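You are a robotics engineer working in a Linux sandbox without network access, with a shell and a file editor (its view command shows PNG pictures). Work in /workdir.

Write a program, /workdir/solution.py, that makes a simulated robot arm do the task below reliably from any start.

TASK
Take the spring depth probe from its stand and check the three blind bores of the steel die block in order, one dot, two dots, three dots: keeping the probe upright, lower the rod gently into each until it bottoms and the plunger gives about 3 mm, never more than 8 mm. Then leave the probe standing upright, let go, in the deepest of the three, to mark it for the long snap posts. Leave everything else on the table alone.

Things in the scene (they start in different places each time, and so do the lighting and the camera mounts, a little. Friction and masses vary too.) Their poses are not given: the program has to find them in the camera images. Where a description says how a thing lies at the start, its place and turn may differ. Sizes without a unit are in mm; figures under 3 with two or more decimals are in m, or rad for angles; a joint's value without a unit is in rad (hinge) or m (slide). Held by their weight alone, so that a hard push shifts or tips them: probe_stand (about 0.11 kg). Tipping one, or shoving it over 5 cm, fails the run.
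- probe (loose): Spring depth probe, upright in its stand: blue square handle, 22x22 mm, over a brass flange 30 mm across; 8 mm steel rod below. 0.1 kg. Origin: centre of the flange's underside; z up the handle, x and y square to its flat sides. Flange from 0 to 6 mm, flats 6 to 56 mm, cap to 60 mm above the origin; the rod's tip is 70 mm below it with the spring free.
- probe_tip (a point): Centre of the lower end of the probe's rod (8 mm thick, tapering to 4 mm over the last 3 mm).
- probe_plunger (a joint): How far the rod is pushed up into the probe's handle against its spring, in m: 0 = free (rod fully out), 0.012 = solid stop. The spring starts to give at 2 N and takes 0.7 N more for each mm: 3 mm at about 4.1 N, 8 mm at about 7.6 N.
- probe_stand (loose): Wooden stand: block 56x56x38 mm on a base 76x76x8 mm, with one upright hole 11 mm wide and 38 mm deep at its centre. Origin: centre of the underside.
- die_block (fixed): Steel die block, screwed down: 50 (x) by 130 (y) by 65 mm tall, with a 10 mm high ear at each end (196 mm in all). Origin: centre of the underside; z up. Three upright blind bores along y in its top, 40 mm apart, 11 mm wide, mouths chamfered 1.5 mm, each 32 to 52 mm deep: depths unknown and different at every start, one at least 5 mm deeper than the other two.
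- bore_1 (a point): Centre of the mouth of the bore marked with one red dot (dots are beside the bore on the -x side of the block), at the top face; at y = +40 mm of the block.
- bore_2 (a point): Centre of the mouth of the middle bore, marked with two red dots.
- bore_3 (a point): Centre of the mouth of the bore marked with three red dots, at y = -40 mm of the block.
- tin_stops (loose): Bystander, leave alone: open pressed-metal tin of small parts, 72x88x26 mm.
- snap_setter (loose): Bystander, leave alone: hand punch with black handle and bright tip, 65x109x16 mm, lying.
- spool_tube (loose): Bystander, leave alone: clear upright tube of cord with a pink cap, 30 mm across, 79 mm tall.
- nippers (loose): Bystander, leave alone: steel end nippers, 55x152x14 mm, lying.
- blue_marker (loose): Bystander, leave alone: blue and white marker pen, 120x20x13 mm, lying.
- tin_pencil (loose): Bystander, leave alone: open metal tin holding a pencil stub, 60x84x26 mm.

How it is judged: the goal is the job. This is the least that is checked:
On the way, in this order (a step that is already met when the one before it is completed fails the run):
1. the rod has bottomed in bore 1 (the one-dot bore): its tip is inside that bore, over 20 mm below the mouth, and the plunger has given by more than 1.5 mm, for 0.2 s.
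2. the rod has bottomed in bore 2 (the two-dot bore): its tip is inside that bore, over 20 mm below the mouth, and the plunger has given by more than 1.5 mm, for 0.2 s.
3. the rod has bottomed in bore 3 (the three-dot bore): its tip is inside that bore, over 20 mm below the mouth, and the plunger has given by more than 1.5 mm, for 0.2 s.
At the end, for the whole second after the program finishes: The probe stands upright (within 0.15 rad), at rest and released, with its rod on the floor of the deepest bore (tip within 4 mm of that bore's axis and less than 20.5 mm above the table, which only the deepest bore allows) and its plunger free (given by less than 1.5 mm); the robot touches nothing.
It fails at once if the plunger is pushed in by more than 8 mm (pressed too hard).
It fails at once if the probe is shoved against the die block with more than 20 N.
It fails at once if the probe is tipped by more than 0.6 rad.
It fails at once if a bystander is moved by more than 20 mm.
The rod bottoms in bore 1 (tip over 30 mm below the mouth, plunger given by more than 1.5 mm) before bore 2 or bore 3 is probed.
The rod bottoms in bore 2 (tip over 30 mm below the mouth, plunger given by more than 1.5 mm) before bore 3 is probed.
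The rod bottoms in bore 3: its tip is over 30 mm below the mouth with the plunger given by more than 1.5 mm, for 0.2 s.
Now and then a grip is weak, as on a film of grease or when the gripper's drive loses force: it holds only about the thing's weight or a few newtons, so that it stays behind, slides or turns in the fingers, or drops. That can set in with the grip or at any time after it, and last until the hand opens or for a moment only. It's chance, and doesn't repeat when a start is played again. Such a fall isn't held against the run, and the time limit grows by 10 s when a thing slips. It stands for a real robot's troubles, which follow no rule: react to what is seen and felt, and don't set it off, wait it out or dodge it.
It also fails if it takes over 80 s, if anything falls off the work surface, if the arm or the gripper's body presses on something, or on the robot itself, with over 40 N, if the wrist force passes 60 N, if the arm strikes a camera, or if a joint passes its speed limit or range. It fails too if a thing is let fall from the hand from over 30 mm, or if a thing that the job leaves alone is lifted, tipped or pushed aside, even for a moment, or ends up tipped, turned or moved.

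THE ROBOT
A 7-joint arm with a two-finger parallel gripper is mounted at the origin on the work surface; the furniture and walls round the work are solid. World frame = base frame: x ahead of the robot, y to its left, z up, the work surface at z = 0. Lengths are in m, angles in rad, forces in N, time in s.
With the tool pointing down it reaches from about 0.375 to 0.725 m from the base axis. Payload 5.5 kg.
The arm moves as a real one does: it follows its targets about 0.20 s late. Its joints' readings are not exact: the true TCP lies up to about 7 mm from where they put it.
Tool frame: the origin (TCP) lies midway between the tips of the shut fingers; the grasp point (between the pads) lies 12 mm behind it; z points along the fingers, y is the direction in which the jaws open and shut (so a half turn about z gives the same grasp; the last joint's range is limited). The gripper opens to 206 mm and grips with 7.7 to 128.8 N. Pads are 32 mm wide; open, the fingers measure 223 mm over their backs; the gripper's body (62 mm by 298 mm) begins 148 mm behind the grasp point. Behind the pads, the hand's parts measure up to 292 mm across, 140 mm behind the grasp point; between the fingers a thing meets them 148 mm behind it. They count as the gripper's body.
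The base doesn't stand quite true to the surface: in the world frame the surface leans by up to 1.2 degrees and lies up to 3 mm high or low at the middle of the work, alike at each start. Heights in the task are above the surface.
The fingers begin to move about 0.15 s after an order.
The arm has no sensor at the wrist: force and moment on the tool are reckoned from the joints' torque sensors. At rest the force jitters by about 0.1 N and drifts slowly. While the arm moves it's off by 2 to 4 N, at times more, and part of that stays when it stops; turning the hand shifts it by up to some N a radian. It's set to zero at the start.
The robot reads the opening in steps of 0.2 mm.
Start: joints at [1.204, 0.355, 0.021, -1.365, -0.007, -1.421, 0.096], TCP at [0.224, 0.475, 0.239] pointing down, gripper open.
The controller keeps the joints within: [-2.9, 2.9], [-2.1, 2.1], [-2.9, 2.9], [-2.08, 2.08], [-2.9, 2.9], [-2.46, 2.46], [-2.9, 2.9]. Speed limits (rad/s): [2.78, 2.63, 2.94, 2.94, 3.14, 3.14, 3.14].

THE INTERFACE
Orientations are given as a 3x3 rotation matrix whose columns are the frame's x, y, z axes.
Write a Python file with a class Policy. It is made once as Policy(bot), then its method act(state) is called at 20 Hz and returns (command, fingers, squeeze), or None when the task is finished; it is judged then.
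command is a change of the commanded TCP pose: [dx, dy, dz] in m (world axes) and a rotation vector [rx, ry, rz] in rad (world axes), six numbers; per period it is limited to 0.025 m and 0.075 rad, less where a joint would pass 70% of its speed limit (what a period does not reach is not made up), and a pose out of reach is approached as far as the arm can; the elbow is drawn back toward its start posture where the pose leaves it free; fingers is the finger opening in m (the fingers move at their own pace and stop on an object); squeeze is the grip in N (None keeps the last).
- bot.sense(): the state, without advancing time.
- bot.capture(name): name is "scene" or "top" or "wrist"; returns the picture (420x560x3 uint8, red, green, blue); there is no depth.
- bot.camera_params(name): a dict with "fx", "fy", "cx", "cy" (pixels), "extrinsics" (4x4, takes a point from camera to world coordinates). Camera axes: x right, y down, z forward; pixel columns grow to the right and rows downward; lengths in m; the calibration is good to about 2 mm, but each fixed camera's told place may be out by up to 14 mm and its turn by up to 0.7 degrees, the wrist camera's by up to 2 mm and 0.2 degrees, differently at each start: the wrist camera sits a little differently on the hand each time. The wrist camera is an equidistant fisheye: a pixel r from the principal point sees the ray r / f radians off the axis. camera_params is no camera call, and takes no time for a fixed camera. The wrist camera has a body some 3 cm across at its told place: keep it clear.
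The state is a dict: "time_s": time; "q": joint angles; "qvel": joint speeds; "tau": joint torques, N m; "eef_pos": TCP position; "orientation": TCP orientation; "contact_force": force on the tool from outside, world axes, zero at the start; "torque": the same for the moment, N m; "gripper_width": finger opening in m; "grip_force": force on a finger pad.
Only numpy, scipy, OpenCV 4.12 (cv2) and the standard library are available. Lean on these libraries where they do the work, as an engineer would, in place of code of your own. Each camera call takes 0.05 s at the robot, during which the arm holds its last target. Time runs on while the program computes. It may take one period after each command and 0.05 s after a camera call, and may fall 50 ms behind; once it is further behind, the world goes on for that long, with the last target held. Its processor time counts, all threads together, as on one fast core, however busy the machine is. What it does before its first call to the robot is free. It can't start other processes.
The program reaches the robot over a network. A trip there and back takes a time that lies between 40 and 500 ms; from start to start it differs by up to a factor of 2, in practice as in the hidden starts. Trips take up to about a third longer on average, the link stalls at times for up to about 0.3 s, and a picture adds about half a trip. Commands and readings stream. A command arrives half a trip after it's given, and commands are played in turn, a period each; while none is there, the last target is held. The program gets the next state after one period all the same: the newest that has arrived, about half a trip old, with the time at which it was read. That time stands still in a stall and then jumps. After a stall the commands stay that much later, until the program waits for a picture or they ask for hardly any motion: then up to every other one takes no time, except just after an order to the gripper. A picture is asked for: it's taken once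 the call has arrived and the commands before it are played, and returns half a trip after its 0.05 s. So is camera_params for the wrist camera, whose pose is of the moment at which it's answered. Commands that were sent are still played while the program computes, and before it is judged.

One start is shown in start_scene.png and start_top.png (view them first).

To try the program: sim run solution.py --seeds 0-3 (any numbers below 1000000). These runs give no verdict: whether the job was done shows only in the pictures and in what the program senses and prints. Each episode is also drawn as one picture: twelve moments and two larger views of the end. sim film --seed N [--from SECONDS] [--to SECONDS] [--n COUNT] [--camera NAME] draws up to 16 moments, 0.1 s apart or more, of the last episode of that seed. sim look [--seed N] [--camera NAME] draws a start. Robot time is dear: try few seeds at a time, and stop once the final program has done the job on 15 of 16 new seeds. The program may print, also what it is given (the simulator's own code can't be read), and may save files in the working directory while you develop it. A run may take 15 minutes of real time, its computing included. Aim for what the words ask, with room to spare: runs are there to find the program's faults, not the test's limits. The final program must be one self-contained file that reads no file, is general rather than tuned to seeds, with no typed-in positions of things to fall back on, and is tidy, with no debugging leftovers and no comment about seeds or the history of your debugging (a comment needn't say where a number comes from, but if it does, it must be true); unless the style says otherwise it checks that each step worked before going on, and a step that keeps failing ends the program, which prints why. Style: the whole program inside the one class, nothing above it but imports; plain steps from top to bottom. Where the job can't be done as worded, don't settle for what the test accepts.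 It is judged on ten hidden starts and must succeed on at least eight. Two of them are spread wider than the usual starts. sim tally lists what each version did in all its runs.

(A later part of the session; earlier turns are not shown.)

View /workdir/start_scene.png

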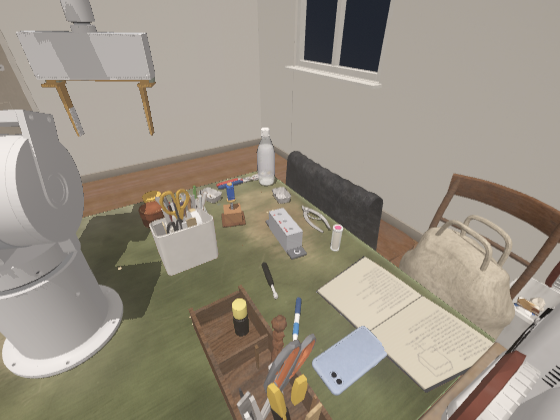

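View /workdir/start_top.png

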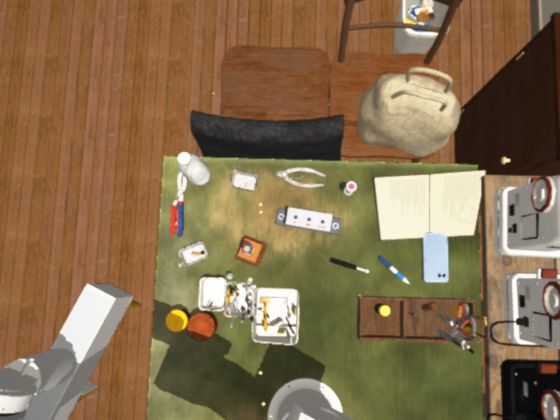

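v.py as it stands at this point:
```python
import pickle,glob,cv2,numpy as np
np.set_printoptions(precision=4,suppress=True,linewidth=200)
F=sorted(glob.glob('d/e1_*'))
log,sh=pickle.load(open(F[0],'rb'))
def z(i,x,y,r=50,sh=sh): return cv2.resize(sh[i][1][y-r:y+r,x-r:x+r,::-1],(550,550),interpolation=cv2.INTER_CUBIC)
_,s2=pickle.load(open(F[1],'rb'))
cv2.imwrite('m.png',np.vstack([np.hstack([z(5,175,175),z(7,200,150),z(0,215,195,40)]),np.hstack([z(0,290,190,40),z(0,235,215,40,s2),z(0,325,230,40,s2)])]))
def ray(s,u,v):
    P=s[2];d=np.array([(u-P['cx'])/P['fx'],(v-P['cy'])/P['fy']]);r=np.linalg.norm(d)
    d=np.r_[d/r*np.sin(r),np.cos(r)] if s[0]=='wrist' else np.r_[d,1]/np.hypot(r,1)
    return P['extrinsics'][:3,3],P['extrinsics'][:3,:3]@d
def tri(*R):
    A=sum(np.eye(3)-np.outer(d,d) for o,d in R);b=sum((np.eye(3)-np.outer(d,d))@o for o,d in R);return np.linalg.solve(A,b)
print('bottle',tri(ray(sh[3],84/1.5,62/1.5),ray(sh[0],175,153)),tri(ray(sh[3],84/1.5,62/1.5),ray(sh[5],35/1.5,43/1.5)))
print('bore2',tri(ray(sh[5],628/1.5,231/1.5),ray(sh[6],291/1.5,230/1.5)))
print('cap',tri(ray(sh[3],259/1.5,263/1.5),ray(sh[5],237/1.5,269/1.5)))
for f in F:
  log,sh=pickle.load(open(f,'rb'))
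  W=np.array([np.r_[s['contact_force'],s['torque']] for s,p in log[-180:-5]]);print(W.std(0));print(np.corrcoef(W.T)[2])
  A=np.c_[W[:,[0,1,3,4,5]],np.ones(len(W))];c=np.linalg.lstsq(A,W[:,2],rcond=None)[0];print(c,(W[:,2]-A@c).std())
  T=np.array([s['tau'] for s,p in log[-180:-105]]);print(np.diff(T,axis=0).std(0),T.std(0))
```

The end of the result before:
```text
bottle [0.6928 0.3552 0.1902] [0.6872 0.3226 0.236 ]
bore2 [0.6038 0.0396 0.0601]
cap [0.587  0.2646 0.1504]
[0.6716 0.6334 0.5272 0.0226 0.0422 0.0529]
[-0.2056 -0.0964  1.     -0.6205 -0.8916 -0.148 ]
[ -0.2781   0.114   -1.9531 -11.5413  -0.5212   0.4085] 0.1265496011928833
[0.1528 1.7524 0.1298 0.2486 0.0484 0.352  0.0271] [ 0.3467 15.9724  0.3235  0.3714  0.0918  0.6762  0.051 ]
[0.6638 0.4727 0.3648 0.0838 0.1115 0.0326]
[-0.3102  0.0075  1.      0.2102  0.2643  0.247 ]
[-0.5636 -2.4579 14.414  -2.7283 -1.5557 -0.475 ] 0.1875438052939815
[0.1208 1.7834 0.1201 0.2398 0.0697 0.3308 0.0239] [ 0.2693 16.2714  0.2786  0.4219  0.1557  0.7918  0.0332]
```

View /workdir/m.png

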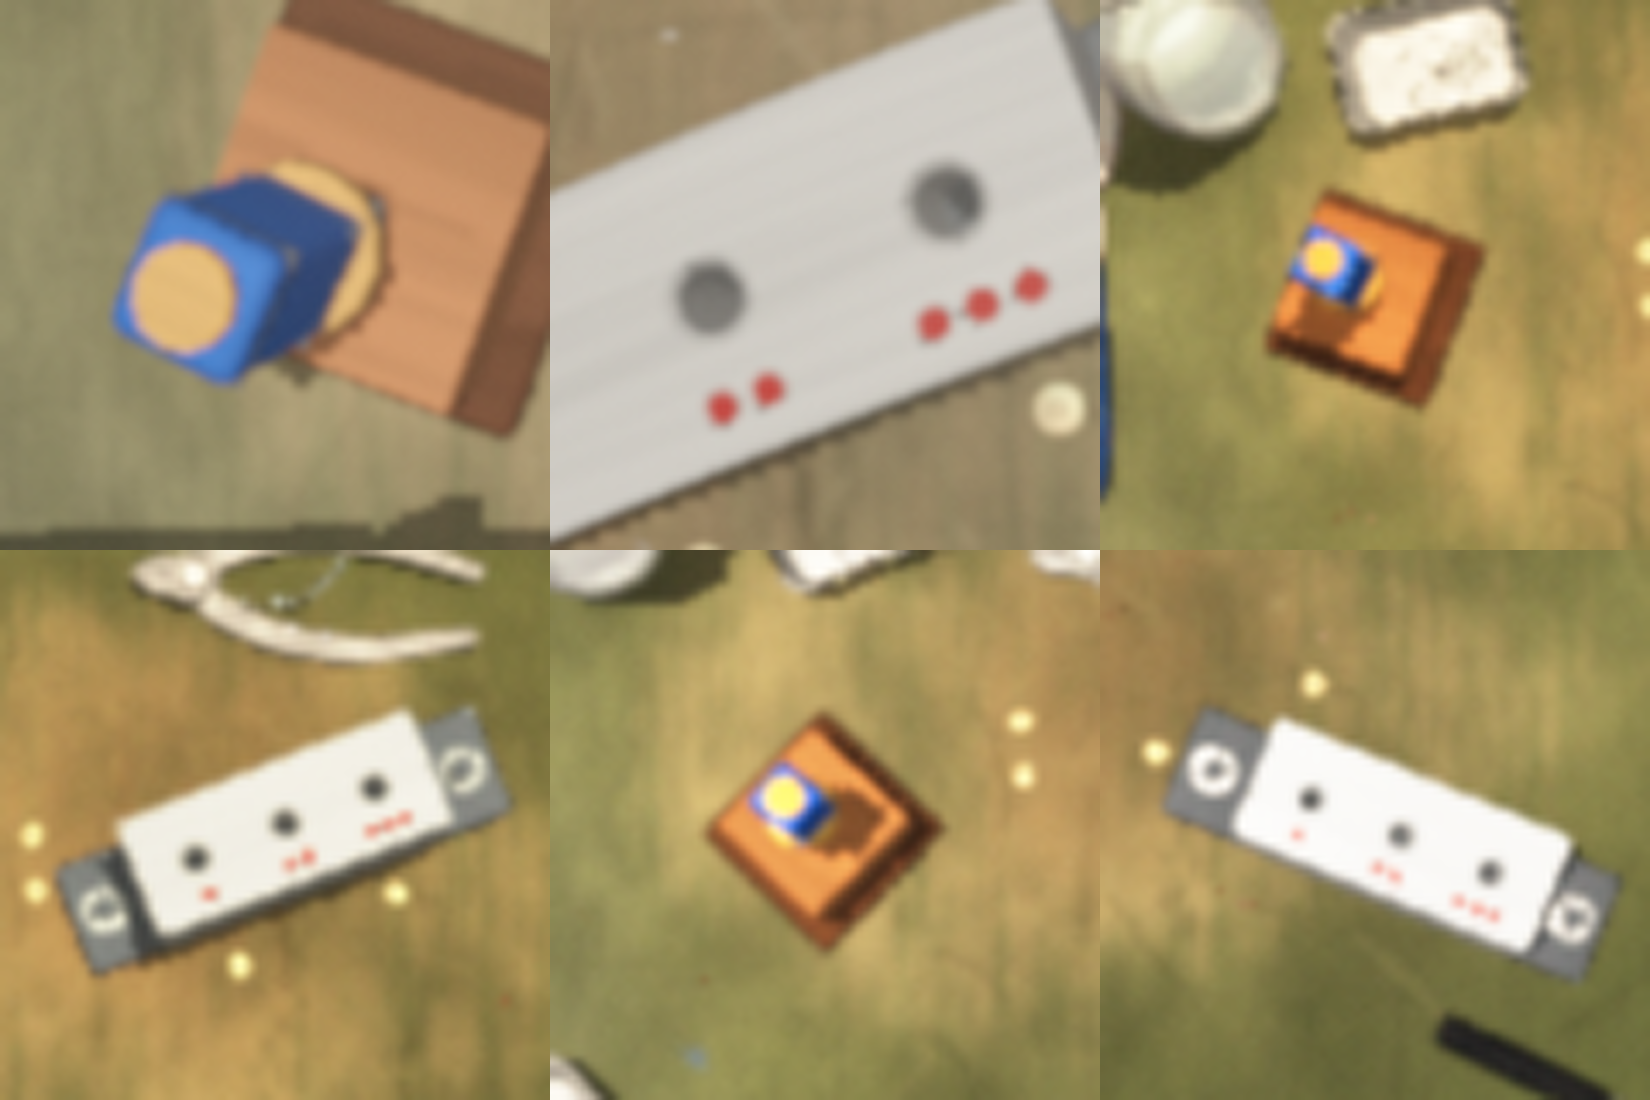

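```bash
cd /workdir; cat > v.py <<'E'
import pickle,glob,cv2,numpy as np
from scipy import ndimage as ni
np.set_printoptions(precision=2,suppress=True,linewidth=200)
F=sorted(glob.glob('d/e1_*'))
def ray(s,u,v):
    P=s[2];d=np.array([(u-P['cx'])/P['fx'],(v-P['cy'])/P['fy']]);r=np.linalg.norm(d)
    d=np.r_[d/r*np.sin(r),np.cos(r)] if s[0]=='wrist' else np.r_[d,1]/np.hypot(r,1)
    return P['extrinsics'][:3,3],P['extrinsics'][:3,:3]@d
def tri(*R):
    A=sum(np.eye(3)-np.outer(d,d) for o,d in R);b=sum((np.eye(3)-np.outer(d,d))@o for o,d in R);x=np.linalg.solve(A,b)
    return x,np.array([np.linalg.norm(np.cross(x-o,d)) for o,d in R])
for f in F:
  log,sh=pickle.load(open(f,'rb'))
  print(sh[3][2]['fx'],sh[3][2]['cx'],sh[3][2]['cy'],sh[0][2])
  RR=[]
  for i in (3,5,6,7):
    s=sh[i];im=s[1].astype(np.float32);R,G,B=im.transpose(2,0,1)
    red=(R-G-abs(G-B))/(R+G+B+30)
    n,l,st,c=cv2.connectedComponentsWithStats((red>.1).astype(np.uint8))
    pts=[]
    for k in range(1,n):
        if 6<st[k,4]<60 and c[k,0]>90:
            y,x=ni.center_of_mass(np.clip(red-.04,0,1)*ni.binary_dilation(l==k));pts.append((x,y))
    pts=sorted(pts);print(len(pts),red.max())
    if len(pts)!=6: continue
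    g=cv2.morphologyEx(G,cv2.MORPH_BLACKHAT,np.ones((21,21),np.uint8))
    P=np.array(pts);u=(P[5]-P[0])/87;nn=np.array([u[1],-u[0]])
    for q in (P[0],P[1:3].mean(0),P[4]):
        q=q+nn*16
        yy,xx=np.mgrid[:420,:560];m=(np.hypot(xx-q[0],yy-q[1])<10*np.linalg.norm(u))
        y,x=ni.center_of_mass(np.clip(g-20,0,25)*m);pts.append((x,y))
    RR.append([ray(s,*p) for p in pts])
    W=np.array([o+d*(.062-o[2])/d[2] for o,d in RR[-1]]);print(W[7]*1e3,np.linalg.norm(W[6]-W[8])*1e3)
  X=[]
  for k in range(9):
    x,r=tri(*[R[k] for R in RR]);X.append(x*1e3);print(x*1e3,r*1e3)
  X=np.array(X);y=X[6]-X[8];y/=np.linalg.norm(y);x=np.cross(y,[0,0,1]);print((X-X[6:].mean(0))@np.c_[x,y])
log,sh=pickle.load(open(F[0],'rb'))
cv2.imwrite('m.png',cv2.resize(sh[4][1][:280,100:420,::-1],None,fx=4,fy=4))
E
python3 v.py
```

View /workdir/m.png

```text
380.5909446263235 283.5991670335916 216.4949763278088 {'fx': 464.31683122136974, 'fy': 464.31683122136974, 'cx': 290.42972429072336, 'cy': 213.53281287707443, 'extrinsics': array([[-0.02, -1.  ,  0.09,  0.41],
       [-1.  ,  0.02,  0.01,  0.05],
       [-0.01, -0.09, -1.  ,  1.37],
       [ 0.  ,  0.  ,  0.  ,  1.  ]])}
6 0.3219178
[602.78  39.21  62.  ] 79.52403955776985
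6 0.3272059
[603.32  40.23  62.  ] 79.33729835763138
6 0.3231198
[604.73  39.06  62.  ] 79.32838209349734
6 0.35042736
[604.46  40.67  62.  ] 79.31902544395251
[574.5   71.72  63.53] [1.11 0.62 1.08 0.96]
[586.74  38.13  63.3 ] [1.14 0.73 1.15 1.  ]
[589.49  30.73  63.25] [1.15 0.72 1.17 0.96]
[599.03   4.67  63.26] [1.11 0.7  1.18 0.96]
[601.72  -2.74  63.28] [1.16 0.69 1.17 1.04]
[604.42 -10.12  63.22] [1.18 0.69 1.17 1.02]
[590.15  77.09  62.26] [1.13 0.67 1.18 0.94]
[603.83  39.8   62.29] [1.14 0.71 1.2  1.  ]
[617.45   2.61  62.33] [1.06 0.66 1.12 0.96]
[[-16.54  40.03]
 [-16.61   4.27]
 [-16.58  -3.62]
 [-16.59 -31.38]
 [-16.62 -39.26]
 [-16.62 -47.12]
 [ -0.    39.68]
 [  0.01  -0.04]
 [ -0.   -39.64]]
380.5909446263235 283.5991670335916 216.4949763278088 {'fx': 464.31683122136974, 'fy': 464.31683122136974, 'cx': 290.42972429072336, 'cy': 213.53281287707443, 'extrinsics': array([[-0.  , -0.99,  0.11,  0.42],
       [-1.  ,  0.  ,  0.01,  0.05],
       [-0.01, -0.11, -0.99,  1.38],
       [ 0.  ,  0.  ,  0.  ,  1.  ]])}
5 0.31764707
6 0.31593406
[508.56 -39.61  62.  ] nan
6 0.34246576
[515.55 -41.89  62.  ] nan
6 0.36915886
[515.87 -40.32  62.  ] nan
[510.5    1.79  61.86] [0.81 0.82 0.61]
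[496.53 -31.11  61.58] [0.91 0.86 0.84]
[493.49 -38.4   61.49] [0.93 0.86 0.84]
[482.7  -64.08  60.89] [0.95 0.91 0.91]
[479.76 -71.35  61.  ] [0.92 0.85 0.89]
[476.63 -78.69  60.78] [0.96 0.91 0.92]
[nan nan nan] [nan nan nan]
[512.27 -41.01  58.38] [4.57 2.35 2.5 ]
[nan nan nan] [nan nan nan]
[[nan nan]
 [nan nan]
 [nan nan]
 [nan nan]
 [nan nan]
 [nan nan]
 [nan nan]
 [nan nan]
 [nan nan]]
scipy/ndimage/_measurements.py:1550: RuntimeWarning: invalid value encountered in scalar divide
  results = [sum_labels(input * grids[dir].astype(float), labels, index) / normalizer
```

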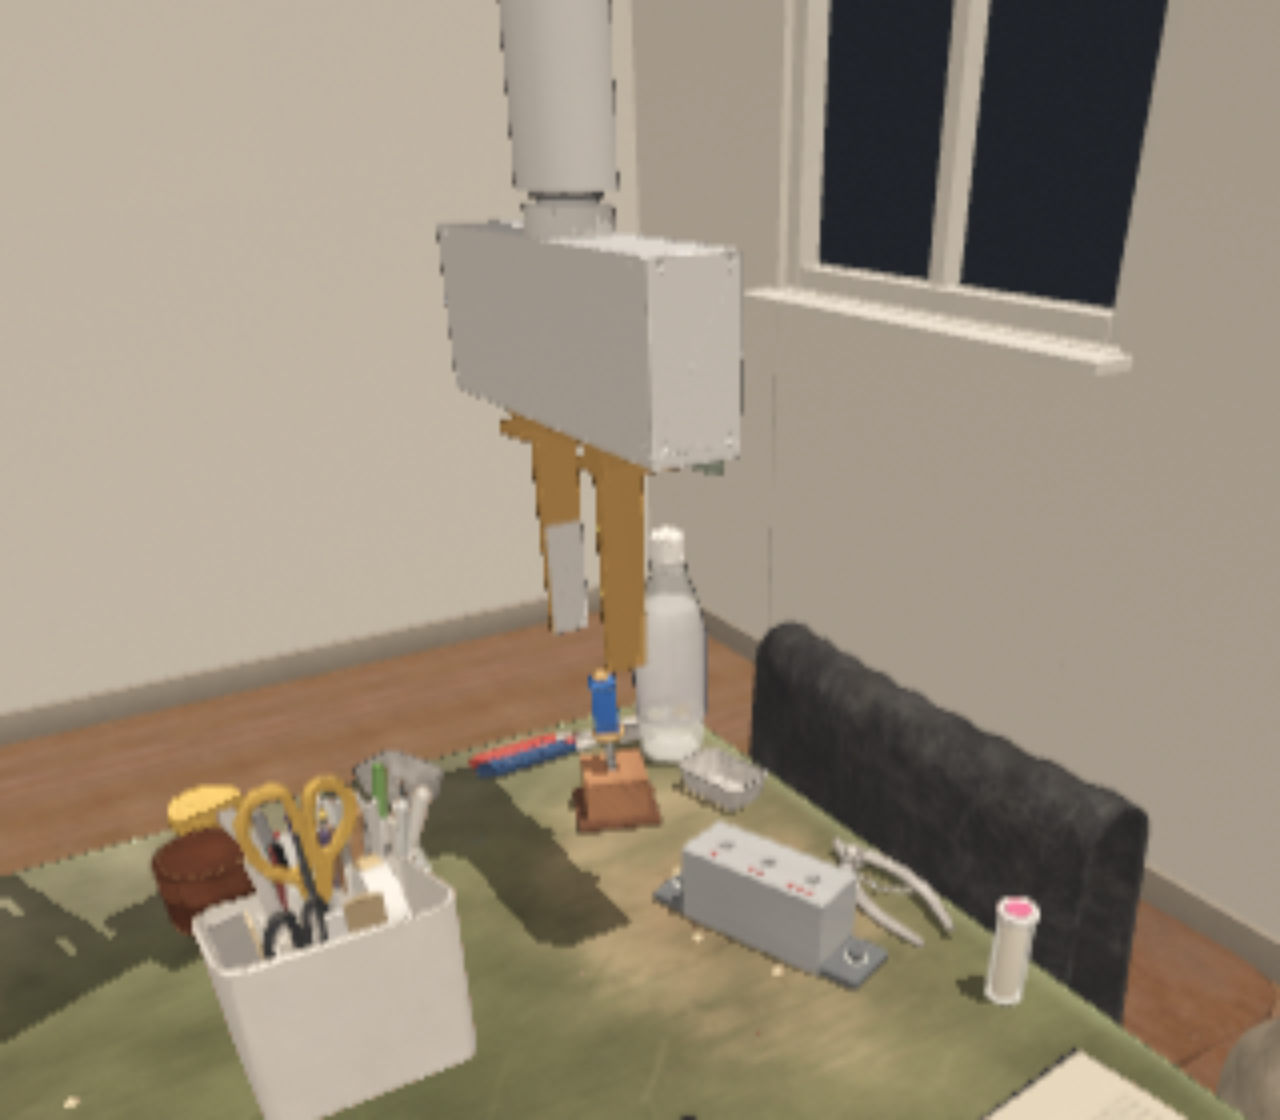

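```bash
cd /workdir; cat > solution.py <<'E'
import cv2
import numpy as np
from scipy import ndimage
from scipy.optimize import least_squares
from scipy.spatial.transform import Rotation


class Policy:
    """Probes the three bores of the die block and leaves the probe in the deepest.

    Poses are 4x4 matrices. The block's pose has its origin at the mouth of the middle bore.
    """

    PERIOD = 0.05
    BLOCK_TOP = 0.065
    BORE_Y = (0.040, 0.0, -0.040)
    DOTS = np.array([[-0.017, y, 0.0003] for y in (0.040, 0.004, -0.004, -0.032, -0.040, -0.048)])
    ROD = 0.070
    STAND_FLOOR = 0.008
    STAND_TOP = 0.046
    GRIP_HEIGHT = 0.011
    JAWS_OPEN = 0.056
    SQUEEZE = 40.0

    def __init__(self, bot):
        cv2.setNumThreads(1)
        self.bot = bot
        turn = np.linspace(0, 2 * np.pi, 32, endpoint=False)
        circle = np.c_[np.cos(turn), np.sin(turn)]
        self.directions = circle.T
        corners = 0.009 * np.sign(circle + 1e-6)
        self.handle_points = np.vstack([np.c_[corners + r * circle, np.full(32, z)] for r, z in
                                        ((0.002, 0.006), (0.002, 0.054), (0.0014, 0.0554), (0.0, 0.056))])
        self.cap_points = np.vstack([np.c_[0.008 * circle, np.full(32, z)] for z in (0.056, 0.060)])
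        self.state = bot.sense()
        self.target = self.hand()
        self.jaws = self.JAWS_OPEN
        self.lens = bot.camera_params("wrist")
        self.mount = np.linalg.inv(self.hand()) @ self.lens["extrinsics"]
        self.steps = self.job()

    def act(self, state):
        self.state = state
        try:
            return next(self.steps), self.jaws, self.SQUEEZE
        except StopIteration:
            return None
        except RuntimeError as reason:
            print("Stopped:", reason)
            return None

    # ---- geometry

    @staticmethod
    def pose(position=(0, 0, 0), rotvec=(0, 0, 0)):
        pose = np.eye(4)
        pose[:3, :3] = cv2.Rodrigues(np.array(rotvec, float))[0]
        pose[:3, 3] = position
        return pose

    @staticmethod
    def apply(pose, points):
        return np.asarray(points) @ pose[:3, :3].T + pose[:3, 3]

    @staticmethod
    def yaw(pose):
        return np.arctan2(pose[1, 0], pose[0, 0])

    @staticmethod
    def wrap(angle):
        return (angle + np.pi) % (2 * np.pi) - np.pi

    def hand(self):
        pose = self.pose(self.state["eef_pos"])
        pose[:3, :3] = self.state["orientation"]
        return pose

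    def pointing_down(self, position, yaw):
        return self.pose(position, (0, 0, yaw)) @ np.diag([1.0, -1.0, -1.0, 1.0])

    def project(self, camera, points):
        """Wrist-camera pixels of points given in the frame that the camera's pose is in."""
        p = (points - camera[:3, 3]) @ camera[:3, :3]
        r = np.hypot(p[:, 0], p[:, 1]) + 1e-12
        lens = self.lens
        return p[:, :2] * (np.arctan2(r, p[:, 2]) / r)[:, None] * (lens["fx"], lens["fy"]) + (lens["cx"], lens["cy"])

    def on_level(self, camera, pixels, height):
        """Where the wrist camera's rays through the pixels meet a level plane."""
        lens = self.lens
        d = (pixels - (lens["cx"], lens["cy"])) / (lens["fx"], lens["fy"])
        r = np.linalg.norm(d, axis=1)
        rays = np.c_[d * np.sinc(r / np.pi)[:, None], np.cos(r)] @ camera[:3, :3].T
        return camera[:3, 3] + rays * ((height - camera[2, 3]) / rays[:, 2:])

    # ---- vision

    def survey(self):
        """Rough places of the probe and the block, and the block's yaw, from the top camera."""
        image = self.bot.capture("top")
        top = self.bot.camera_params("top")
        cell = 0.003
        x, y = np.meshgrid(np.arange(0.33, 0.82, cell), np.arange(-0.48, 0.48, cell), indexing="ij")

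        def plan_view(height):
            p = self.apply(np.linalg.inv(top["extrinsics"]), np.dstack([x, y, np.full_like(x, height)]))
            u = top["fx"] * p[..., 0] / p[..., 2] + top["cx"]
            v = top["fy"] * p[..., 1] / p[..., 2] + top["cy"]
            return cv2.remap(image, np.float32(u), np.float32(v), cv2.INTER_LINEAR)

        hue, saturation, value = cv2.split(cv2.cvtColor(plan_view(0.125), cv2.COLOR_RGB2HSV))
        blue = np.float32((hue > 100) & (hue < 125) & (saturation > 90) & (value > 40))
        wood = np.float32((hue > 5) & (hue < 18) & (saturation > 110) & (value > 50))
        brass = np.float32((hue > 14) & (hue < 33) & (saturation > 90) & (value > 130))
        score = cv2.blur(blue, (9, 9)) * cv2.blur(brass, (7, 7)) * cv2.blur(wood, (23, 23)) ** 2
        spot = np.unravel_index(score.argmax(), score.shape)
        if score[spot] < 1e-4:
            raise RuntimeError("the top camera shows no probe")
        probe = np.array([x[spot], y[spot]])

        paleness = np.float32(plan_view(self.BLOCK_TOP).min(axis=2))
        a, b = np.mgrid[-24:25, -24:25] * cell
        best = (0.0, None, None)
        for yaw in np.arange(-np.pi / 2, np.pi / 2, np.pi / 24):
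            across, along = a * np.cos(yaw) + b * np.sin(yaw), b * np.cos(yaw) - a * np.sin(yaw)
            face = (abs(across) < 0.025) & (abs(along) < 0.065)
            bores = np.min([np.hypot(across, along - at) for at in self.BORE_Y], axis=0) < 0.0065
            match = np.ones_like(paleness)
            for pattern in (face, np.where(bores, -1.0, face * bores.sum() / (face.sum() - bores.sum()))):
                match *= np.pad(cv2.matchTemplate(paleness, np.float32(pattern), cv2.TM_CCOEFF_NORMED).clip(0), 24)
            spot = np.unravel_index(match.argmax(), match.shape)
            if match[spot] > best[0]:
                best = (match[spot], np.array([x[spot], y[spot]]), yaw)
        if best[0] < 0.05:
            raise RuntimeError("the top camera shows no die block")
        return probe, best[1], best[2]

    def picture(self):
        """A wrist picture and the camera's pose."""
        image = np.float32(self.bot.capture("wrist"))
        self.state = self.bot.sense()
        return image, self.hand() @ self.mount

    def red_dots(self, image):
        """Pixel centres of the small red spots in a picture."""
        r, g, b = cv2.split(image)
        red = (r - g - abs(g - b)) / (r + g + b + 30)
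        count, labels, stats, _ = cv2.connectedComponentsWithStats(np.uint8(red > 0.1))
        dots = []
        for k in range(1, count):
            u, v, w, h, area = stats[k]
            if 6 <= area <= 80 and max(w, h) <= min(w, h) + 2 and u > 0 and v > 0:
                box = np.s_[v - 1:v + h + 1, u - 1:u + w + 1]
                row, column = ndimage.center_of_mass((red[box] - 0.04).clip(0))
                dots.append((u - 1 + column, v - 1 + row))
        return np.reshape(dots, (-1, 2))

    def find_block(self, image, camera):
        """The block's pose from a picture that shows all six dots, or None."""
        pixels = self.red_dots(image)
        points = self.on_level(camera, pixels, self.BLOCK_TOP)
        span = self.DOTS[0, 1] - self.DOTS[-1, 1]
        for first in points:
            for last in points:
                line = first - last
                if abs(np.linalg.norm(line) / span - 1) > 0.08:
                    continue
                expected = last + np.outer((self.DOTS[:, 1] - self.DOTS[-1, 1]) / span, line)
                gaps = np.linalg.norm(expected[:, None] - points, axis=2)
                if gaps.min(axis=1).max() < 0.002:
                    seen = pixels[gaps.argmin(axis=1)]
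                    fit = least_squares(
                        lambda p: (self.project(camera, self.apply(self.pose(p[:3], (0, 0, p[3])), self.DOTS)) - seen).ravel(),
                        [*expected[1], np.arctan2(-line[0], line[1])], x_scale=0.01).x
                    return self.pose(fit[:3], (0, 0, fit[3]))
        return None

    def handle_outline(self, image, near, radius):
        """Reach, in each of self.directions, of the blue handle and of its brass cap, or None."""
        r, g, b = cv2.split(image)
        blue = np.uint8(((b - r) / (r + g + b + 30) > 0.1) & (b > g))
        count, labels, stats, centres = cv2.connectedComponentsWithStats(blue)
        distance = np.linalg.norm(centres - near, axis=1)
        zoom, edge = 4, np.ones((5, 5), np.uint8)
        for k in 1 + np.argsort(distance[1:]):
            u, v, w, h, area = stats[k]
            if distance[k] > radius or area < 100 or max(w, h) > 130 or min(u, v) < 5:
                continue
            box = np.s_[v - 5:v + h + 5, u - 5:u + w + 5]
            tint = b[box] - r[box]
            high, low = cv2.dilate(tint, edge), cv2.erode(tint, edge)
            own = np.uint8(labels[box] == k)
            side = np.where(cv2.erode(own, edge), high - low + 1, tint - (high + low) / 2)
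            side = np.where(cv2.dilate(own, edge), side, low - high - 1)
            mask = np.uint8(cv2.resize(side, None, fx=zoom, fy=zoom, interpolation=cv2.INTER_LINEAR) > 0)
            contours, _ = cv2.findContours(mask, cv2.RETR_EXTERNAL, cv2.CHAIN_APPROX_SIMPLE)
            outer = cv2.convexHull(max(contours, key=cv2.contourArea))
            inside = cv2.fillConvexPoly(np.zeros_like(mask), outer, 1) & (1 - mask)
            inside = cv2.morphologyEx(inside, cv2.MORPH_OPEN, np.ones((7, 7), np.uint8))
            contours, _ = cv2.findContours(inside, cv2.RETR_EXTERNAL, cv2.CHAIN_APPROX_SIMPLE)
            if not contours:
                continue
            cap = max(contours, key=cv2.contourArea)
            if cv2.contourArea(cap) < 0.1 * cv2.contourArea(outer):
                continue
            return np.array([(((c[:, 0] + 0.5) / zoom - 0.5 + (u - 5, v - 5)) @ self.directions).max(axis=0) + 0.4 / zoom
                             for c in (outer, cap)])
        return None

    def fit_probe(self, views, guess, spread):
        """The probe's pose that best explains (camera, outline) views, and the misfit in pixels.

        spread says how far it may be from the guess: three shifts and three turns, in its own axes.
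        """
        def misfit(p):
            probe = guess @ self.pose(p[:3], p[3:])
            errors = [(self.project(camera, self.apply(probe, points)) @ self.directions).max(axis=0) - reach
                      for camera, outline in views
                      for points, reach in zip((self.handle_points, self.cap_points), outline)]
            return np.concatenate(errors + [p / spread])

        fit = least_squares(misfit, np.zeros(6), x_scale=[0.001] * 3 + [0.02] * 3, ftol=1e-4, max_nfev=20)
        return guess @ self.pose(fit.x[:3], fit.x[3:]), np.sqrt(np.mean(fit.fun[:-6] ** 2))
E
cat > v.py <<'E'
import pickle,glob,cv2,numpy as np,time
from scipy.spatial.transform import Rotation as Rot
np.set_printoptions(precision=2,suppress=True,linewidth=200)
from solution import Policy
Policy.job=lambda s:None
class Bot:
    def __init__(s,sh): s.sh=sh
    def sense(s): return s.sh[2][3]
    def camera_params(s,n): return next(x[2] for x in s.sh if x[0]==n)
    def capture(s,n): return next(x[1] for x in s.sh if x[0]==n)
F=sorted(glob.glob('d/e1_*'))
for f in F:
    log,sh=pickle.load(open(f,'rb'));P=Policy(Bot(sh))
    t=time.time();pr,bl,yaw=P.survey();print(pr*1e3,bl*1e3,yaw,time.time()-t)
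    V=[]
    for i in (3,5,6,7):
        im=np.float32(sh[i][1]);C=sh[i][2]['extrinsics']
        t=time.time();B=P.find_block(im,C)
        if B is not None:print('block',B[:3,3]*1e3,np.degrees(P.yaw(B)),time.time()-t,sh[i][3]['q']*100)
        o=P.handle_outline(im,P.project(C,np.array([[*pr,.12]]))[0],70)
        if o is not None:
            V.append((C,o))
            for y in (-.5,0,.5):
                t=time.time();X,e=P.fit_probe(V[-1:],P.pose([*pr,.078],[0,0,y]),np.array([.05,.05,.02,.05,.05,3]))
                print('  probe',X[:3,3]*1e3,np.degrees(Rot.from_matrix(X[:3,:3]).as_rotvec()),e,time.time()-t)
            for pts,r in zip((P.handle_points,P.cap_points),o):print((P.project(C,P.apply(X,pts))@P.directions).max(0)-r)
log,sh=pickle.load(open(F[0],'rb'))
def ray(s,u,v):
    P=s[2];d=np.array([(u-P['cx'])/P['fx'],(v-P['cy'])/P['fy']]);r=np.linalg.norm(d)
    d=np.r_[d/r*np.sin(r),np.cos(r)] if s[0]=='wrist' else np.r_[d,1]/np.hypot(r,1)
    return P['extrinsics'][:3,3],P['extrinsics'][:3,:3]@d
def tri(*R):
    A=sum(np.eye(3)-np.outer(d,d) for o,d in R);b=sum((np.eye(3)-np.outer(d,d))@o for o,d in R);return np.linalg.solve(A,b)*1e3
print('bottle',tri(ray(sh[3],84/1.5,62/1.5),ray(sh[4],100+667/4,531/4)),'cap',tri(ray(sh[3],259/1.5,263/1.5),ray(sh[4],100+601/4,672/4)))
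E
python3 v.py
```

```text
[579. 273.] [600.  60.] 0.39269908169872525 0.0717463493347168
block [602.8   38.61  59.63] 20.087285616446437 0.009161710739135742 [  46.23   49.94   -9.52 -126.58    4.64 -137.82   36.94]
  probe [585.7  276.23  47.07] [ -1.09  -2.55 -28.14] 1.076033672332654 0.02752232551574707
  probe [585.76 276.28  46.78] [ -1.15  -2.65 -26.22] 1.0774838604850536 0.025861263275146484
  probe [585.3  276.19  48.36] [-1.55 -1.18 29.59] 1.521725669431145 0.00893855094909668
[ 0.73  2.    3.01  1.67 -0.81 -3.35 -3.08 -1.66 -0.26  1.16  2.3   1.74  1.14  0.49  2.4   2.41  2.4   2.33  2.24  0.77 -1.47 -3.86 -2.87 -2.03 -0.29  1.14  2.27  1.55 -0.34 -2.29 -1.97 -0.64]
[ 0.49  0.21 -0.01 -0.16 -0.36 -0.73 -0.93 -0.99 -0.89 -1.   -1.34 -1.42 -1.13 -0.47  0.38 -0.51 -1.06 -1.52 -1.59 -1.29 -0.62 -0.47 -0.39 -0.24  0.15  0.14  0.2   0.41  0.56  0.53  0.51  0.44]
block [603.25  39.14  58.67] 20.17821113486694 0.006036043167114258 [  42.89   50.48   -3.9  -135.13    1.92 -128.79   38.94]
  probe [585.99 277.03  49.68] [ -1.05  -2.52 -28.99] 1.1450813397007815 0.016328811645507812
  probe [586.06 277.1   49.35] [ -1.13  -2.64 -26.74] 1.147262666381668 0.011201858520507812
  probe [585.99 277.03  49.68] [-2.63 -1.08 61.04] 1.144431793822536 0.012276887893676758
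[ 0.8   0.71  0.36 -0.23 -0.33 -0.91 -0.68 -0.58 -0.53 -0.53 -0.58 -0.51  1.68  3.75  4.88  3.37  1.83  0.22 -1.31 -0.84 -0.7  -0.67 -0.74 -0.68  0.04  0.14  0.09 -0.3  -0.    0.23  0.54  0.65]
[ 0.61  0.26 -0.04 -0.23 -0.34 -0.75 -0.88 -1.   -0.96 -1.1  -1.38 -1.28 -0.79  0.08  0.63 -0.35 -0.94 -1.45 -1.55 -1.24 -0.72 -0.75 -0.57 -0.48 -0.11 -0.05  0.12  0.19  0.42  0.23  0.34  0.42]
block [604.75  40.24  60.02] 20.082999574599476 0.008374929428100586 [   5.05   44.83   -5.62 -143.87    2.7  -125.33   -0.9 ]
block [604.49  41.9   59.82] 20.071541407542096 0.006593942642211914 [   3.8    47.96   -3.72 -152.06    1.88 -114.2    -0.28]
[558. 231.] [522. -39.] -0.3926990816987235 0.05098891258239746
block [507.83 -44.61  57.1 ] -22.90886181826818 0.0054302215576171875 [  46.25   49.96   -9.55 -126.57    4.66 -137.82   36.93]
  probe [557.99 239.57  50.59] [ -2.14  -0.13 -33.45] 1.2406094630658486 0.006135225296020508
  probe [558.38 240.17  48.14] [-1.86 -0.65 -9.94] 1.5294586932059546 0.007645845413208008
  probe [558.75 240.08  52.58] [-0.9   0.18 31.11] 1.4624280277119648 0.005351543426513672
[-0.08  0.34  0.81  1.04 -0.88 -2.45 -2.28 -1.51 -0.67  0.27  1.17  1.69  0.87 -0.2   2.09  3.74  3.48  3.11  2.64  1.7  -0.67 -3.35 -2.16 -1.15 -0.02  0.87  1.8   2.59  1.15 -1.49 -1.41 -0.77]
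[ 0.6   0.32  0.29  0.11  0.03 -0.19 -0.4  -0.39 -0.37 -0.74 -0.77 -1.2  -1.35 -1.1  -0.47 -0.38 -1.19 -1.97 -2.35 -2.32 -1.9  -1.09 -0.95 -0.83 -0.44 -0.39 -0.08  0.05  0.27  0.46  0.51  0.5 ]
block [508.14 -44.39  56.16] -22.790563394001918 0.00561833381652832 [  42.88   50.47   -3.88 -135.14    1.92 -128.79   38.94]
  probe [559.05 238.93  63.23] [ -1.94   0.9  -37.45] 0.4412083189575737 0.007815361022949219
  probe [559.05 238.93  63.23] [ -1.93   0.89 -37.45] 0.4412274985014608 0.00957036018371582
  probe [559.05 238.93  63.21] [-0.75  2.04 52.54] 0.4412935562785285 0.007082462310791016
[ 0.27  0.2   0.04 -0.47 -0.49 -0.27 -0.11  0.03  0.21  0.36  0.47  0.16  0.84  0.99  0.98  0.86  0.74  0.59  0.35 -0.16 -0.22 -0.15 -0.34 -0.14  0.14  0.3   0.02 -0.53  0.13  0.33  0.37  0.37]
[ 0.11  0.05  0.11 -0.25 -0.33 -0.25 -0.37 -0.3   0.08 -0.13 -0.85 -1.23 -1.17 -0.69 -0.31 -0.26 -0.11 -0.31 -0.18 -0.34 -0.27 -0.39 -0.52 -0.43 -0.29 -0.27 -0.13 -0.11  0.02  0.12  0.03  0.21]
block [510.37 -41.87  58.3 ] -22.578972050937814 0.0042877197265625 [   5.04   44.82   -5.6  -143.87    2.69 -125.33   -0.9 ]
block [509.62 -40.35  56.94] -22.444487119210965 0.0055522918701171875 [   3.81   47.96   -3.73 -152.06    1.89 -114.2    -0.29]
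bottle [691.01 321.39 234.47] cap [589.7  264.54 142.9 ]
```

```bash
cd /workdir; cat >> v.py <<'E'
T=[]
for f in F:
    log,sh=pickle.load(open(f,'rb'));P=Policy(Bot(sh));pr,bl,yaw=P.survey()
    im=np.float32(sh[5][1]);C=sh[5][2]['extrinsics'];c=P.project(C,np.array([[*pr,.11]]))[0]
    o=P.handle_outline(im,c,70)
    X,e=P.fit_probe([(C,o)],P.pose([*pr,.075],[0,0,-.4]),np.array([.05,.05,.0002,.005,.005,3]))
    u,v=(c-40).astype(int);z=10
    a=cv2.resize(sh[5][1][v:v+80,u:u+80,::-1],None,fx=z,fy=z,interpolation=cv2.INTER_NEAREST);b=a.copy()
    for pts in (P.handle_points,P.cap_points):
        q=(P.project(C,P.apply(X,pts))-(u,v)+.5)*z;cv2.polylines(b,[cv2.convexHull(q.astype(np.int32))],True,(0,0,255),1)
    T.append(np.hstack([a,b]))
cv2.imwrite('m.png',np.vstack(T))
E
python3 v.py >/dev/null
```

View /workdir/m.png

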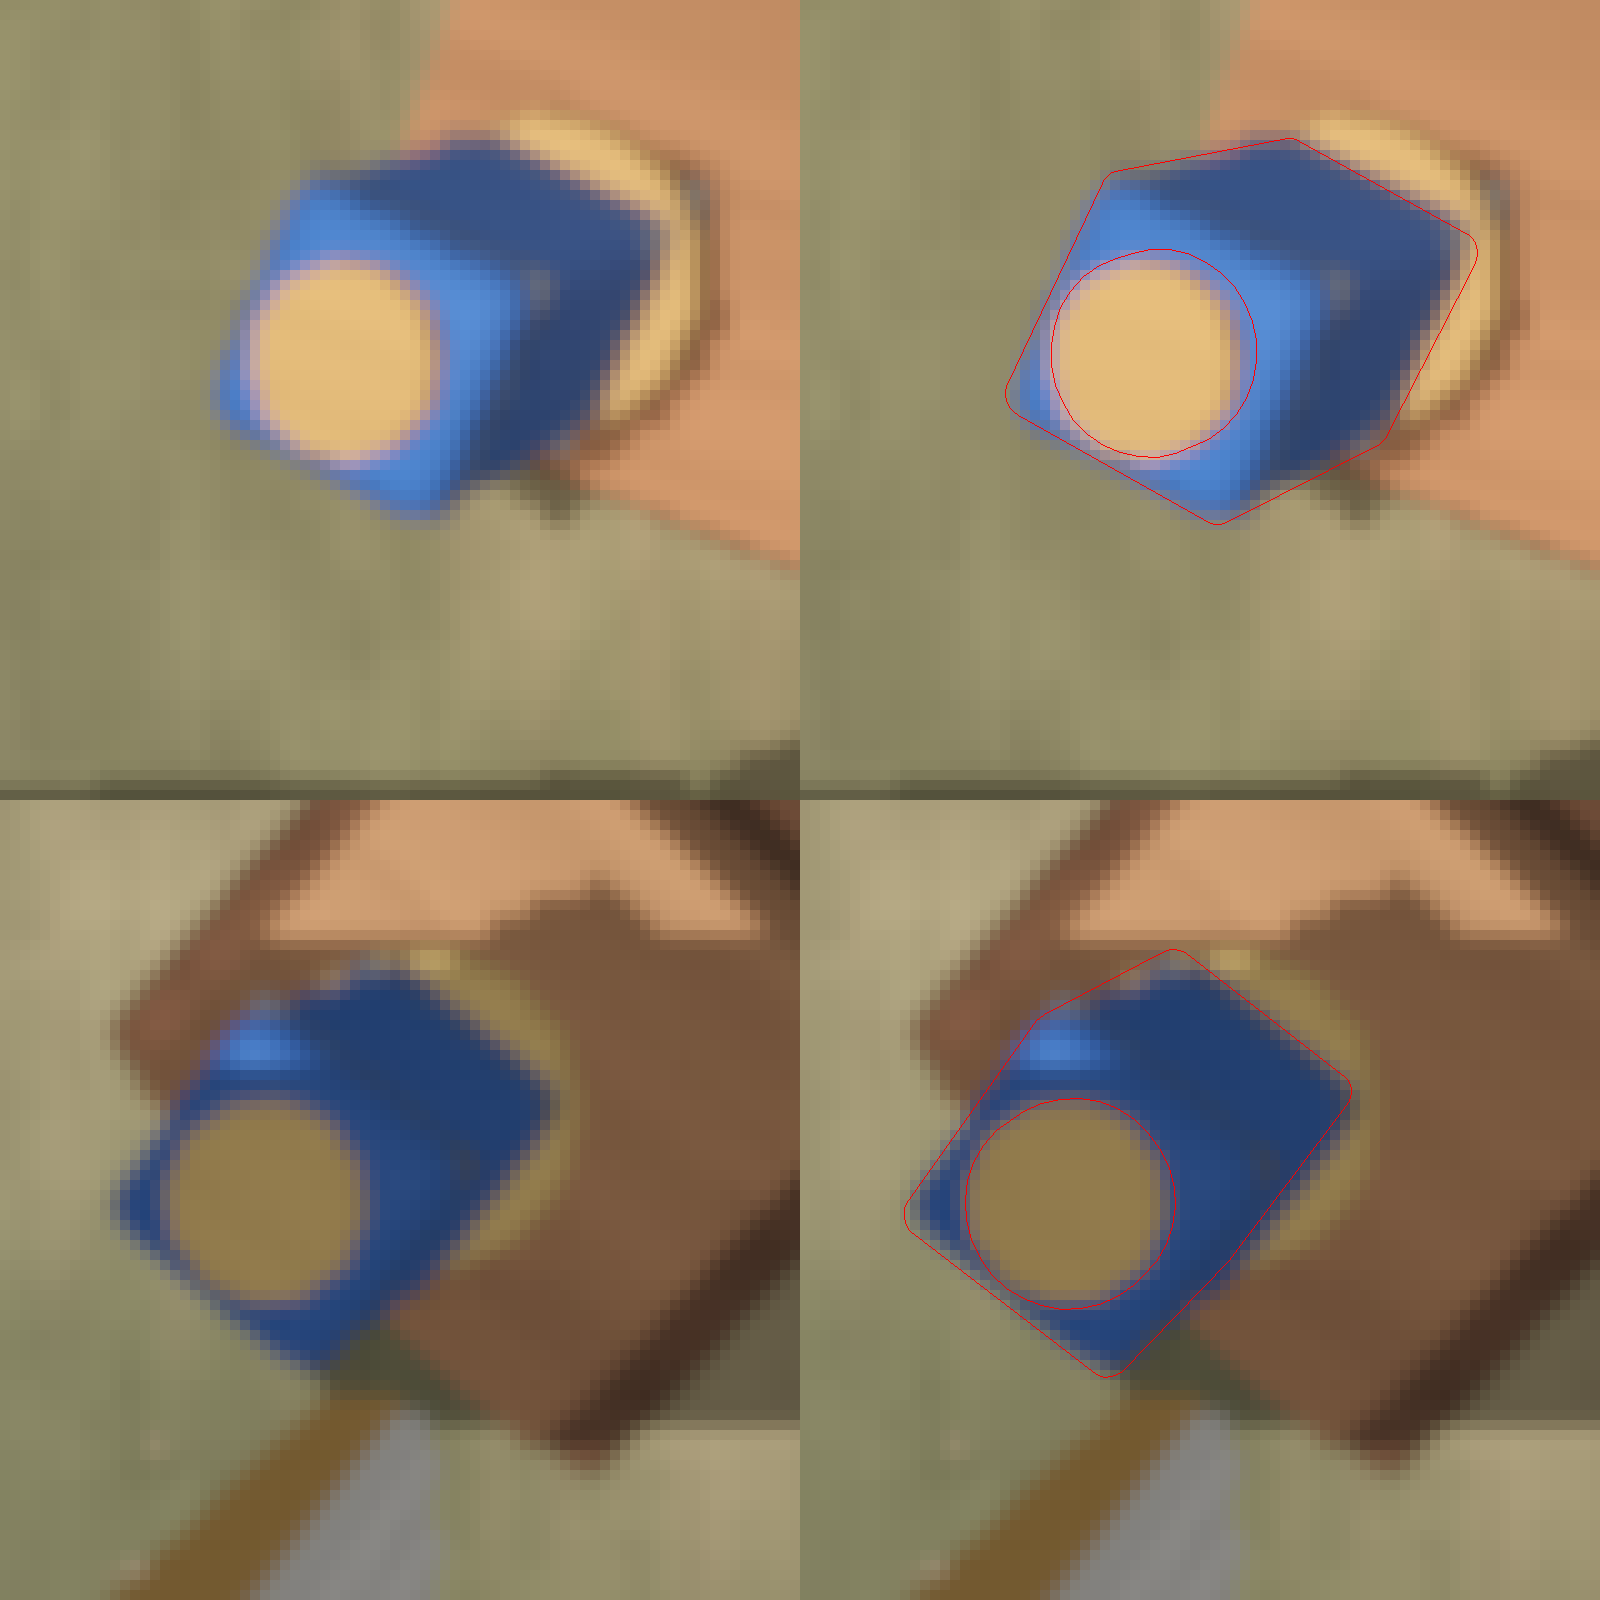

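```bash
cd /workdir; sed -i 's/self.cap_points = .*/self.cap_points = np.c_[0.008 * circle, np.full(32, 0.060)]/' solution.py; cp solution.py base.py; cat > e2tail.py <<'E'

    def move(self, goal, speed=0.25, spin=0.9):
        start = self.target
        shift = goal[:3, 3] - start[:3, 3]
        turn = Rotation.from_matrix(goal[:3, :3] @ start[:3, :3].T).as_rotvec()
        distance = np.linalg.norm(shift)
        duration = max(distance / speed, np.linalg.norm(turn) / spin, 2.2 * np.sqrt(distance), 0.1)
        u = np.linspace(0, 1, int(np.ceil(duration / self.PERIOD)) + 1)
        for share in np.diff(u * u * (3 - 2 * u)):
            self.target=self.target.copy(); self.target[:3,3]+=shift*share
            yield np.r_[shift, turn] * share
        self.target = goal
    def wait(s,T):
        for k in range(int(T*20)): yield np.zeros(6)
    def look(s,tag):
        yield from s.wait(.6)
        im,C=s.picture(); s.shots.append((tag,im.astype(np.uint8),C,s.state)); return im,C
    def job(s):
        s.shots=[];s.log=[]
        try:
            for c in s.job2():
                s.log.append((s.state,s.target.copy())); yield c
        finally:
            import pickle,time
            pickle.dump((s.log,s.shots,s.lens,s.mount),open(f'/workdir/d/e2_{s.name}.pk','wb'))
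    def job2(s):
        np.set_printoptions(precision=2,suppress=True,linewidth=200)
        pr,bl,yaw=s.survey(); s.name=int(pr[0]*1000)
        psi=np.radians(145)
        ax=np.array([np.cos(psi),np.sin(psi)])
        yield from s.move(s.pointing_down([*(bl-ax*.04),.26],psi))
        im,C=yield from s.look('b0')
        yield from s.move(s.pointing_down([*(bl-ax*.04),.16],psi))
        im,C=yield from s.look('b1');B=s.find_block(im,C);print(B[:3,3]*1e3,s.state['q'])
        yield from s.move(s.pointing_down([*(pr-ax*.03),.17],psi))
        im,C=yield from s.look('p0')
        z=B[2,3]+.013+.003
        o=s.handle_outline(im,s.project(C,np.array([[*pr,.12]]))[0],70)
        X,e=min((s.fit_probe([(C,o)],s.pose([*pr,z],[0,0,y]),np.array([.05,.05,.0003,.005,.005,3])) for y in (-.5,0,.5)),key=lambda r:r[1])
        g=psi+(s.yaw(X)-psi+1.3)%(np.pi/2)-1.3
        print(X[:3,3]*1e3,e,g)
        yield from s.move(s.pointing_down([*X[:2,3],.15],g))
        im,C=yield from s.look('p1')
        o=s.handle_outline(im,s.project(C,np.array([[*pr,.12]]))[0],70)
        X,e=s.fit_probe([(C,o)],s.pose(X[:3,3],[0,0,g]),np.array([.05,.05,.0003,.005,.005,3]));print(X[:3,3]*1e3,e,s.yaw(X))
        g=s.yaw(X)
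        yield from s.move(s.pointing_down([*X[:2,3],z+.013],g))
        yield from s.look('p2')
        s.jaws=0.; yield from s.wait(1)
        yield from s.look('g'); print(s.state['gripper_width'],s.state['grip_force'])
        yield from s.move(s.pointing_down([*X[:2,3],z+.09],g))
        im,C=yield from s.look('h0')
        o=s.handle_outline(im,np.array([270,255]),50)
        H,e=s.fit_probe([(s.mount,o)],s.pose([0,0,.013],[np.pi,0,0]),np.array([.005,.005,.0003,.01,.005,.005]));print(H[:3,3]*1e3,e)
        for k in range(3):
            m=s.apply(B,[0,s.BORE_Y[k],0])
            T=s.pointing_down([0,0,0],psi);T[:3,3]=m+[0,0,.010]-s.apply(T@H,[0,0,-.07])
            yield from s.move(T)
            for it in range(2):
                im,C=yield from s.look(f'a{k}{it}')
                d=s.on_level(C,s.red_dots(im),B[2,3]);E=s.apply(B,s.DOTS)
                D=d[:,None]-E;D=D[np.linalg.norm(D,axis=2)<.004];print(D*1e3)
                tip=s.apply(s.hand()@H,[0,0,-.07]);err=m+D.mean(0)-tip;err[2]=0;print('err',err*1e3)
                yield from s.move(s.pose(err)@s.target)
            z0=s.target[2,3];F=[]
            while True:
                F.append(s.state['contact_force'][2])
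                if len(F)>25 and F[-1]-np.median(F[-25:-8])>2.7 or z0-s.target[2,3]>.070:break
                s.target=s.pose([0,0,-.00035])@s.target
                yield np.array([0,0,-.00035,0,0,0])
            yield from s.look(f'd{k}');print('depth',(z0-s.target[2,3]-.01)*1e3,s.state['contact_force'][2]-np.median(F[-25:-8]))
            yield from s.move(s.pose([0,0,z0-s.target[2,3]])@s.target)
E
cat base.py e2tail.py > e2.py; sim run e2.py --seeds 0-2
```

```text
seed 0: ran (49.84 s, 0.05 s of it while the program computed)
  peaks (forces smoothed over 0.04 s; joint_speed as a share of its limit): {'wrist_N': 10.26, 'joint_speed': 0.54}
  printed:
    [512.57 -39.41  57.98] [-0.02  0.48 -0.02 -1.4   0.01 -1.26 -2.57]
    [565.28 238.33  73.89] 0.7210246424722578 2.4895558712467327
    [565.65 237.25  73.73] 0.8659104141767331 2.5088862805755747
    0.021712 39.9679970741272
    [ 0.32  0.87 13.33] 0.9847676599563838
    [[-0.09 -1.41 -0.3 ]
     [-0.16 -1.4  -0.3 ]
     [-0.15 -1.37 -0.3 ]
     [-0.09 -1.47 -0.3 ]
     [-0.13 -1.44 -0.3 ]
     [ 0.01 -1.56 -0.3 ]]
    err [-0.03 -2.29  0.  ]
    [[-0.12 -0.8  -0.3 ]
     [-0.07 -0.89 -0.3 ]
     [-0.03 -0.87 -0.3 ]
     [-0.05 -0.9  -0.3 ]
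     [ 0.04 -0.82 -0.3 ]
     [-0.01 -0.87 -0.3 ]]
    err [-0.02  0.24  0.  ]
    depth 52.64999999999951 4.332324765531611
    [[ 0.41 -0.79 -0.3 ]
     [ 0.44 -0.6  -0.3 ]
     [ 0.45 -0.55 -0.3 ]
     [ 0.5  -0.65 -0.3 ]
     [ 0.49 -0.69 -0.3 ]
     [ 0.48 -0.67 -0.3 ]]
    err [ 0.14 -0.44  0.  ]
    [[ 0.24 -0.71 -0.3 ]
     [ 0.21 -0.51 -0.3 ]
     [ 0.26 -0.53 -0.3 ]
     [ 0.32 -0.49 -0.3 ]
     [ 0.22 -0.49 -0.3 ]
     [ 0.31 -0.47 -0.3 ]]
    err [ 0.04 -0.74  0.  ]
    depth 41.799999999999415 6.52422286999217
    [[ 0.71  0.03 -0.3 ]
     [ 0.66 -0.11 -0.3 ]
     [ 0.7  -0.3  -0.3 ]
     [ 0.72 -0.13 -0.3 ]
     [ 0.72 -0.11 -0.3 ]
     [ 0.68 -0.1  -0.3 ]]
    err [0.62 0.22 0.  ]
    [[ 0.51  0.07 -0.3 ]
     [ 0.41 -0.12 -0.3 ]
     [ 0.52 -0.23 -0.3 ]
     [ 0.55 -0.03 -0.3 ]
     [ 0.48 -0.07 -0.3 ]
     [ 0.54 -0.04 -0.3 ]]
    err [ 0.16 -1.03  0.  ]
    depth 45.29999999999944 4.782131666831021
seed 1: ran (48.37 s)
  peaks (forces smoothed over 0.04 s; joint_speed as a share of its limit): {'wrist_N': 8.62, 'joint_speed': 0.51}
  printed:
    [605.4   40.05  59.54] [ 0.07  0.61  0.11 -1.16 -0.06 -1.37 -2.36]
    [588.59 267.9   75.33] 0.92576600246 2.6730741188994527
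    [589.31 266.26  75.08] 1.0305449188989007 2.675671621785484
    0.021948 39.76323456881801
    [-0.22 -0.95 13.52] 1.221179079886822
    [[-0.   -0.73 -0.3 ]]
    err [ 0.14 -0.74  0.  ]
    [[ 0.17 -0.83 -0.3 ]]
    err [ 0.04 -0.57  0.  ]
    depth 45.29999999999938 4.349257252636613
    [[ 0.22 -0.11 -0.3 ]
     [ 0.29 -0.12 -0.3 ]
     [ 0.12 -0.2  -0.3 ]]
    err [ 0.28 -0.5   0.  ]
    [[ 0.31 -0.42 -0.3 ]
     [ 0.19 -0.38 -0.3 ]
     [ 0.18 -0.45 -0.3 ]]
    err [-0.09 -0.31  0.  ]
    depth 51.949999999999434 4.4554979250904045
    [[ 0.52  0.37 -0.3 ]
     [ 0.43  0.26 -0.3 ]
     [ 0.41  0.27 -0.3 ]
     [ 0.6   0.39 -0.3 ]
     [ 0.39  0.38 -0.3 ]
     [ 0.38  0.3  -0.3 ]]
    err [0.77 0.03 0.  ]
    [[ 0.45  0.   -0.3 ]
     [ 0.34 -0.05 -0.3 ]
     [ 0.32 -0.04 -0.3 ]
     [ 0.28 -0.01 -0.3 ]
     [ 0.12 -0.05 -0.3 ]
     [ 0.22  0.01 -0.3 ]]
    err [-1. -1.  0.]
    depth 38.299999999999315 4.498324650370724
seed 2: ran (44.68 s)
  peaks (forces smoothed over 0.04 s; joint_speed as a share of its limit): {'wrist_N': 10.48, 'joint_speed': 0.56}
  printed:
    [494.25  32.53  57.88] [ 0.12  0.45 -0.02 -1.45  0.01 -1.24 -2.43]
    [490.65 217.    73.75] 0.8026172547609409 1.448549917075043
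    [490.09 212.    73.53] 1.1199253935277753 1.4458937923250814
    0.021712 39.977189898490906
    [ 0.86  0.9  13.51] 1.2988366925907184
    [[-0.58 -0.37 -0.3 ]
     [-0.57 -0.41 -0.3 ]
     [-0.61 -0.32 -0.3 ]
     [-0.6  -0.23 -0.3 ]
     [-0.62 -0.25 -0.3 ]
     [-0.63 -0.23 -0.3 ]]
    err [-1.17  0.33  0.  ]
    [[ 0.7  -1.22 -0.3 ]
     [ 0.58 -1.34 -0.3 ]
     [ 0.55 -1.34 -0.3 ]
     [ 0.6  -1.27 -0.3 ]
     [ 0.51 -1.21 -0.3 ]
     [ 0.47 -1.26 -0.3 ]]
    err [ 2.61 -1.75  0.  ]
    depth 5.749999999999514 1.8506662745301823
    [[ 0.33 -1.13 -0.3 ]
     [ 0.28 -1.16 -0.3 ]
     [ 0.25 -1.12 -0.3 ]
     [ 0.15 -1.15 -0.3 ]
     [ 0.14 -1.1  -0.3 ]
     [ 0.15 -1.14 -0.3 ]]
    err [ 0.04 -1.38  0.  ]
    [[ 0.22 -0.89 -0.3 ]
     [ 0.15 -0.94 -0.3 ]
     [ 0.09 -0.92 -0.3 ]
     [ 0.01 -0.92 -0.3 ]
     [ 0.06 -0.88 -0.3 ]
     [ 0.02 -0.88 -0.3 ]]
    err [-0.15 -0.04  0.  ]
    depth 54.39999999999952 4.822088124969628
    [[ 0.79 -0.31 -0.3 ]
     [ 0.7  -0.46 -0.3 ]
     [ 0.67 -0.43 -0.3 ]
     [ 0.62 -0.39 -0.3 ]
     [ 0.63 -0.42 -0.3 ]
     [ 0.61 -0.43 -0.3 ]]
    err [ 0.42 -0.04  0.  ]
    [[ 0.58 -0.3  -0.3 ]
     [ 0.37 -0.42 -0.3 ]
     [ 0.42 -0.39 -0.3 ]
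     [ 0.35 -0.36 -0.3 ]
     [ 0.38 -0.38 -0.3 ]
     [ 0.31 -0.41 -0.3 ]]
    err [ 0.03 -1.01  0.  ]
    depth 45.29999999999944 6.3334996548762135
seed 0 drawn, picture: /workdir/pics/film_6_0.png
seed 1 drawn, picture: /workdir/pics/film_6_1.png
seed 2 drawn, picture: /workdir/pics/film_6_2.png
3 run
```

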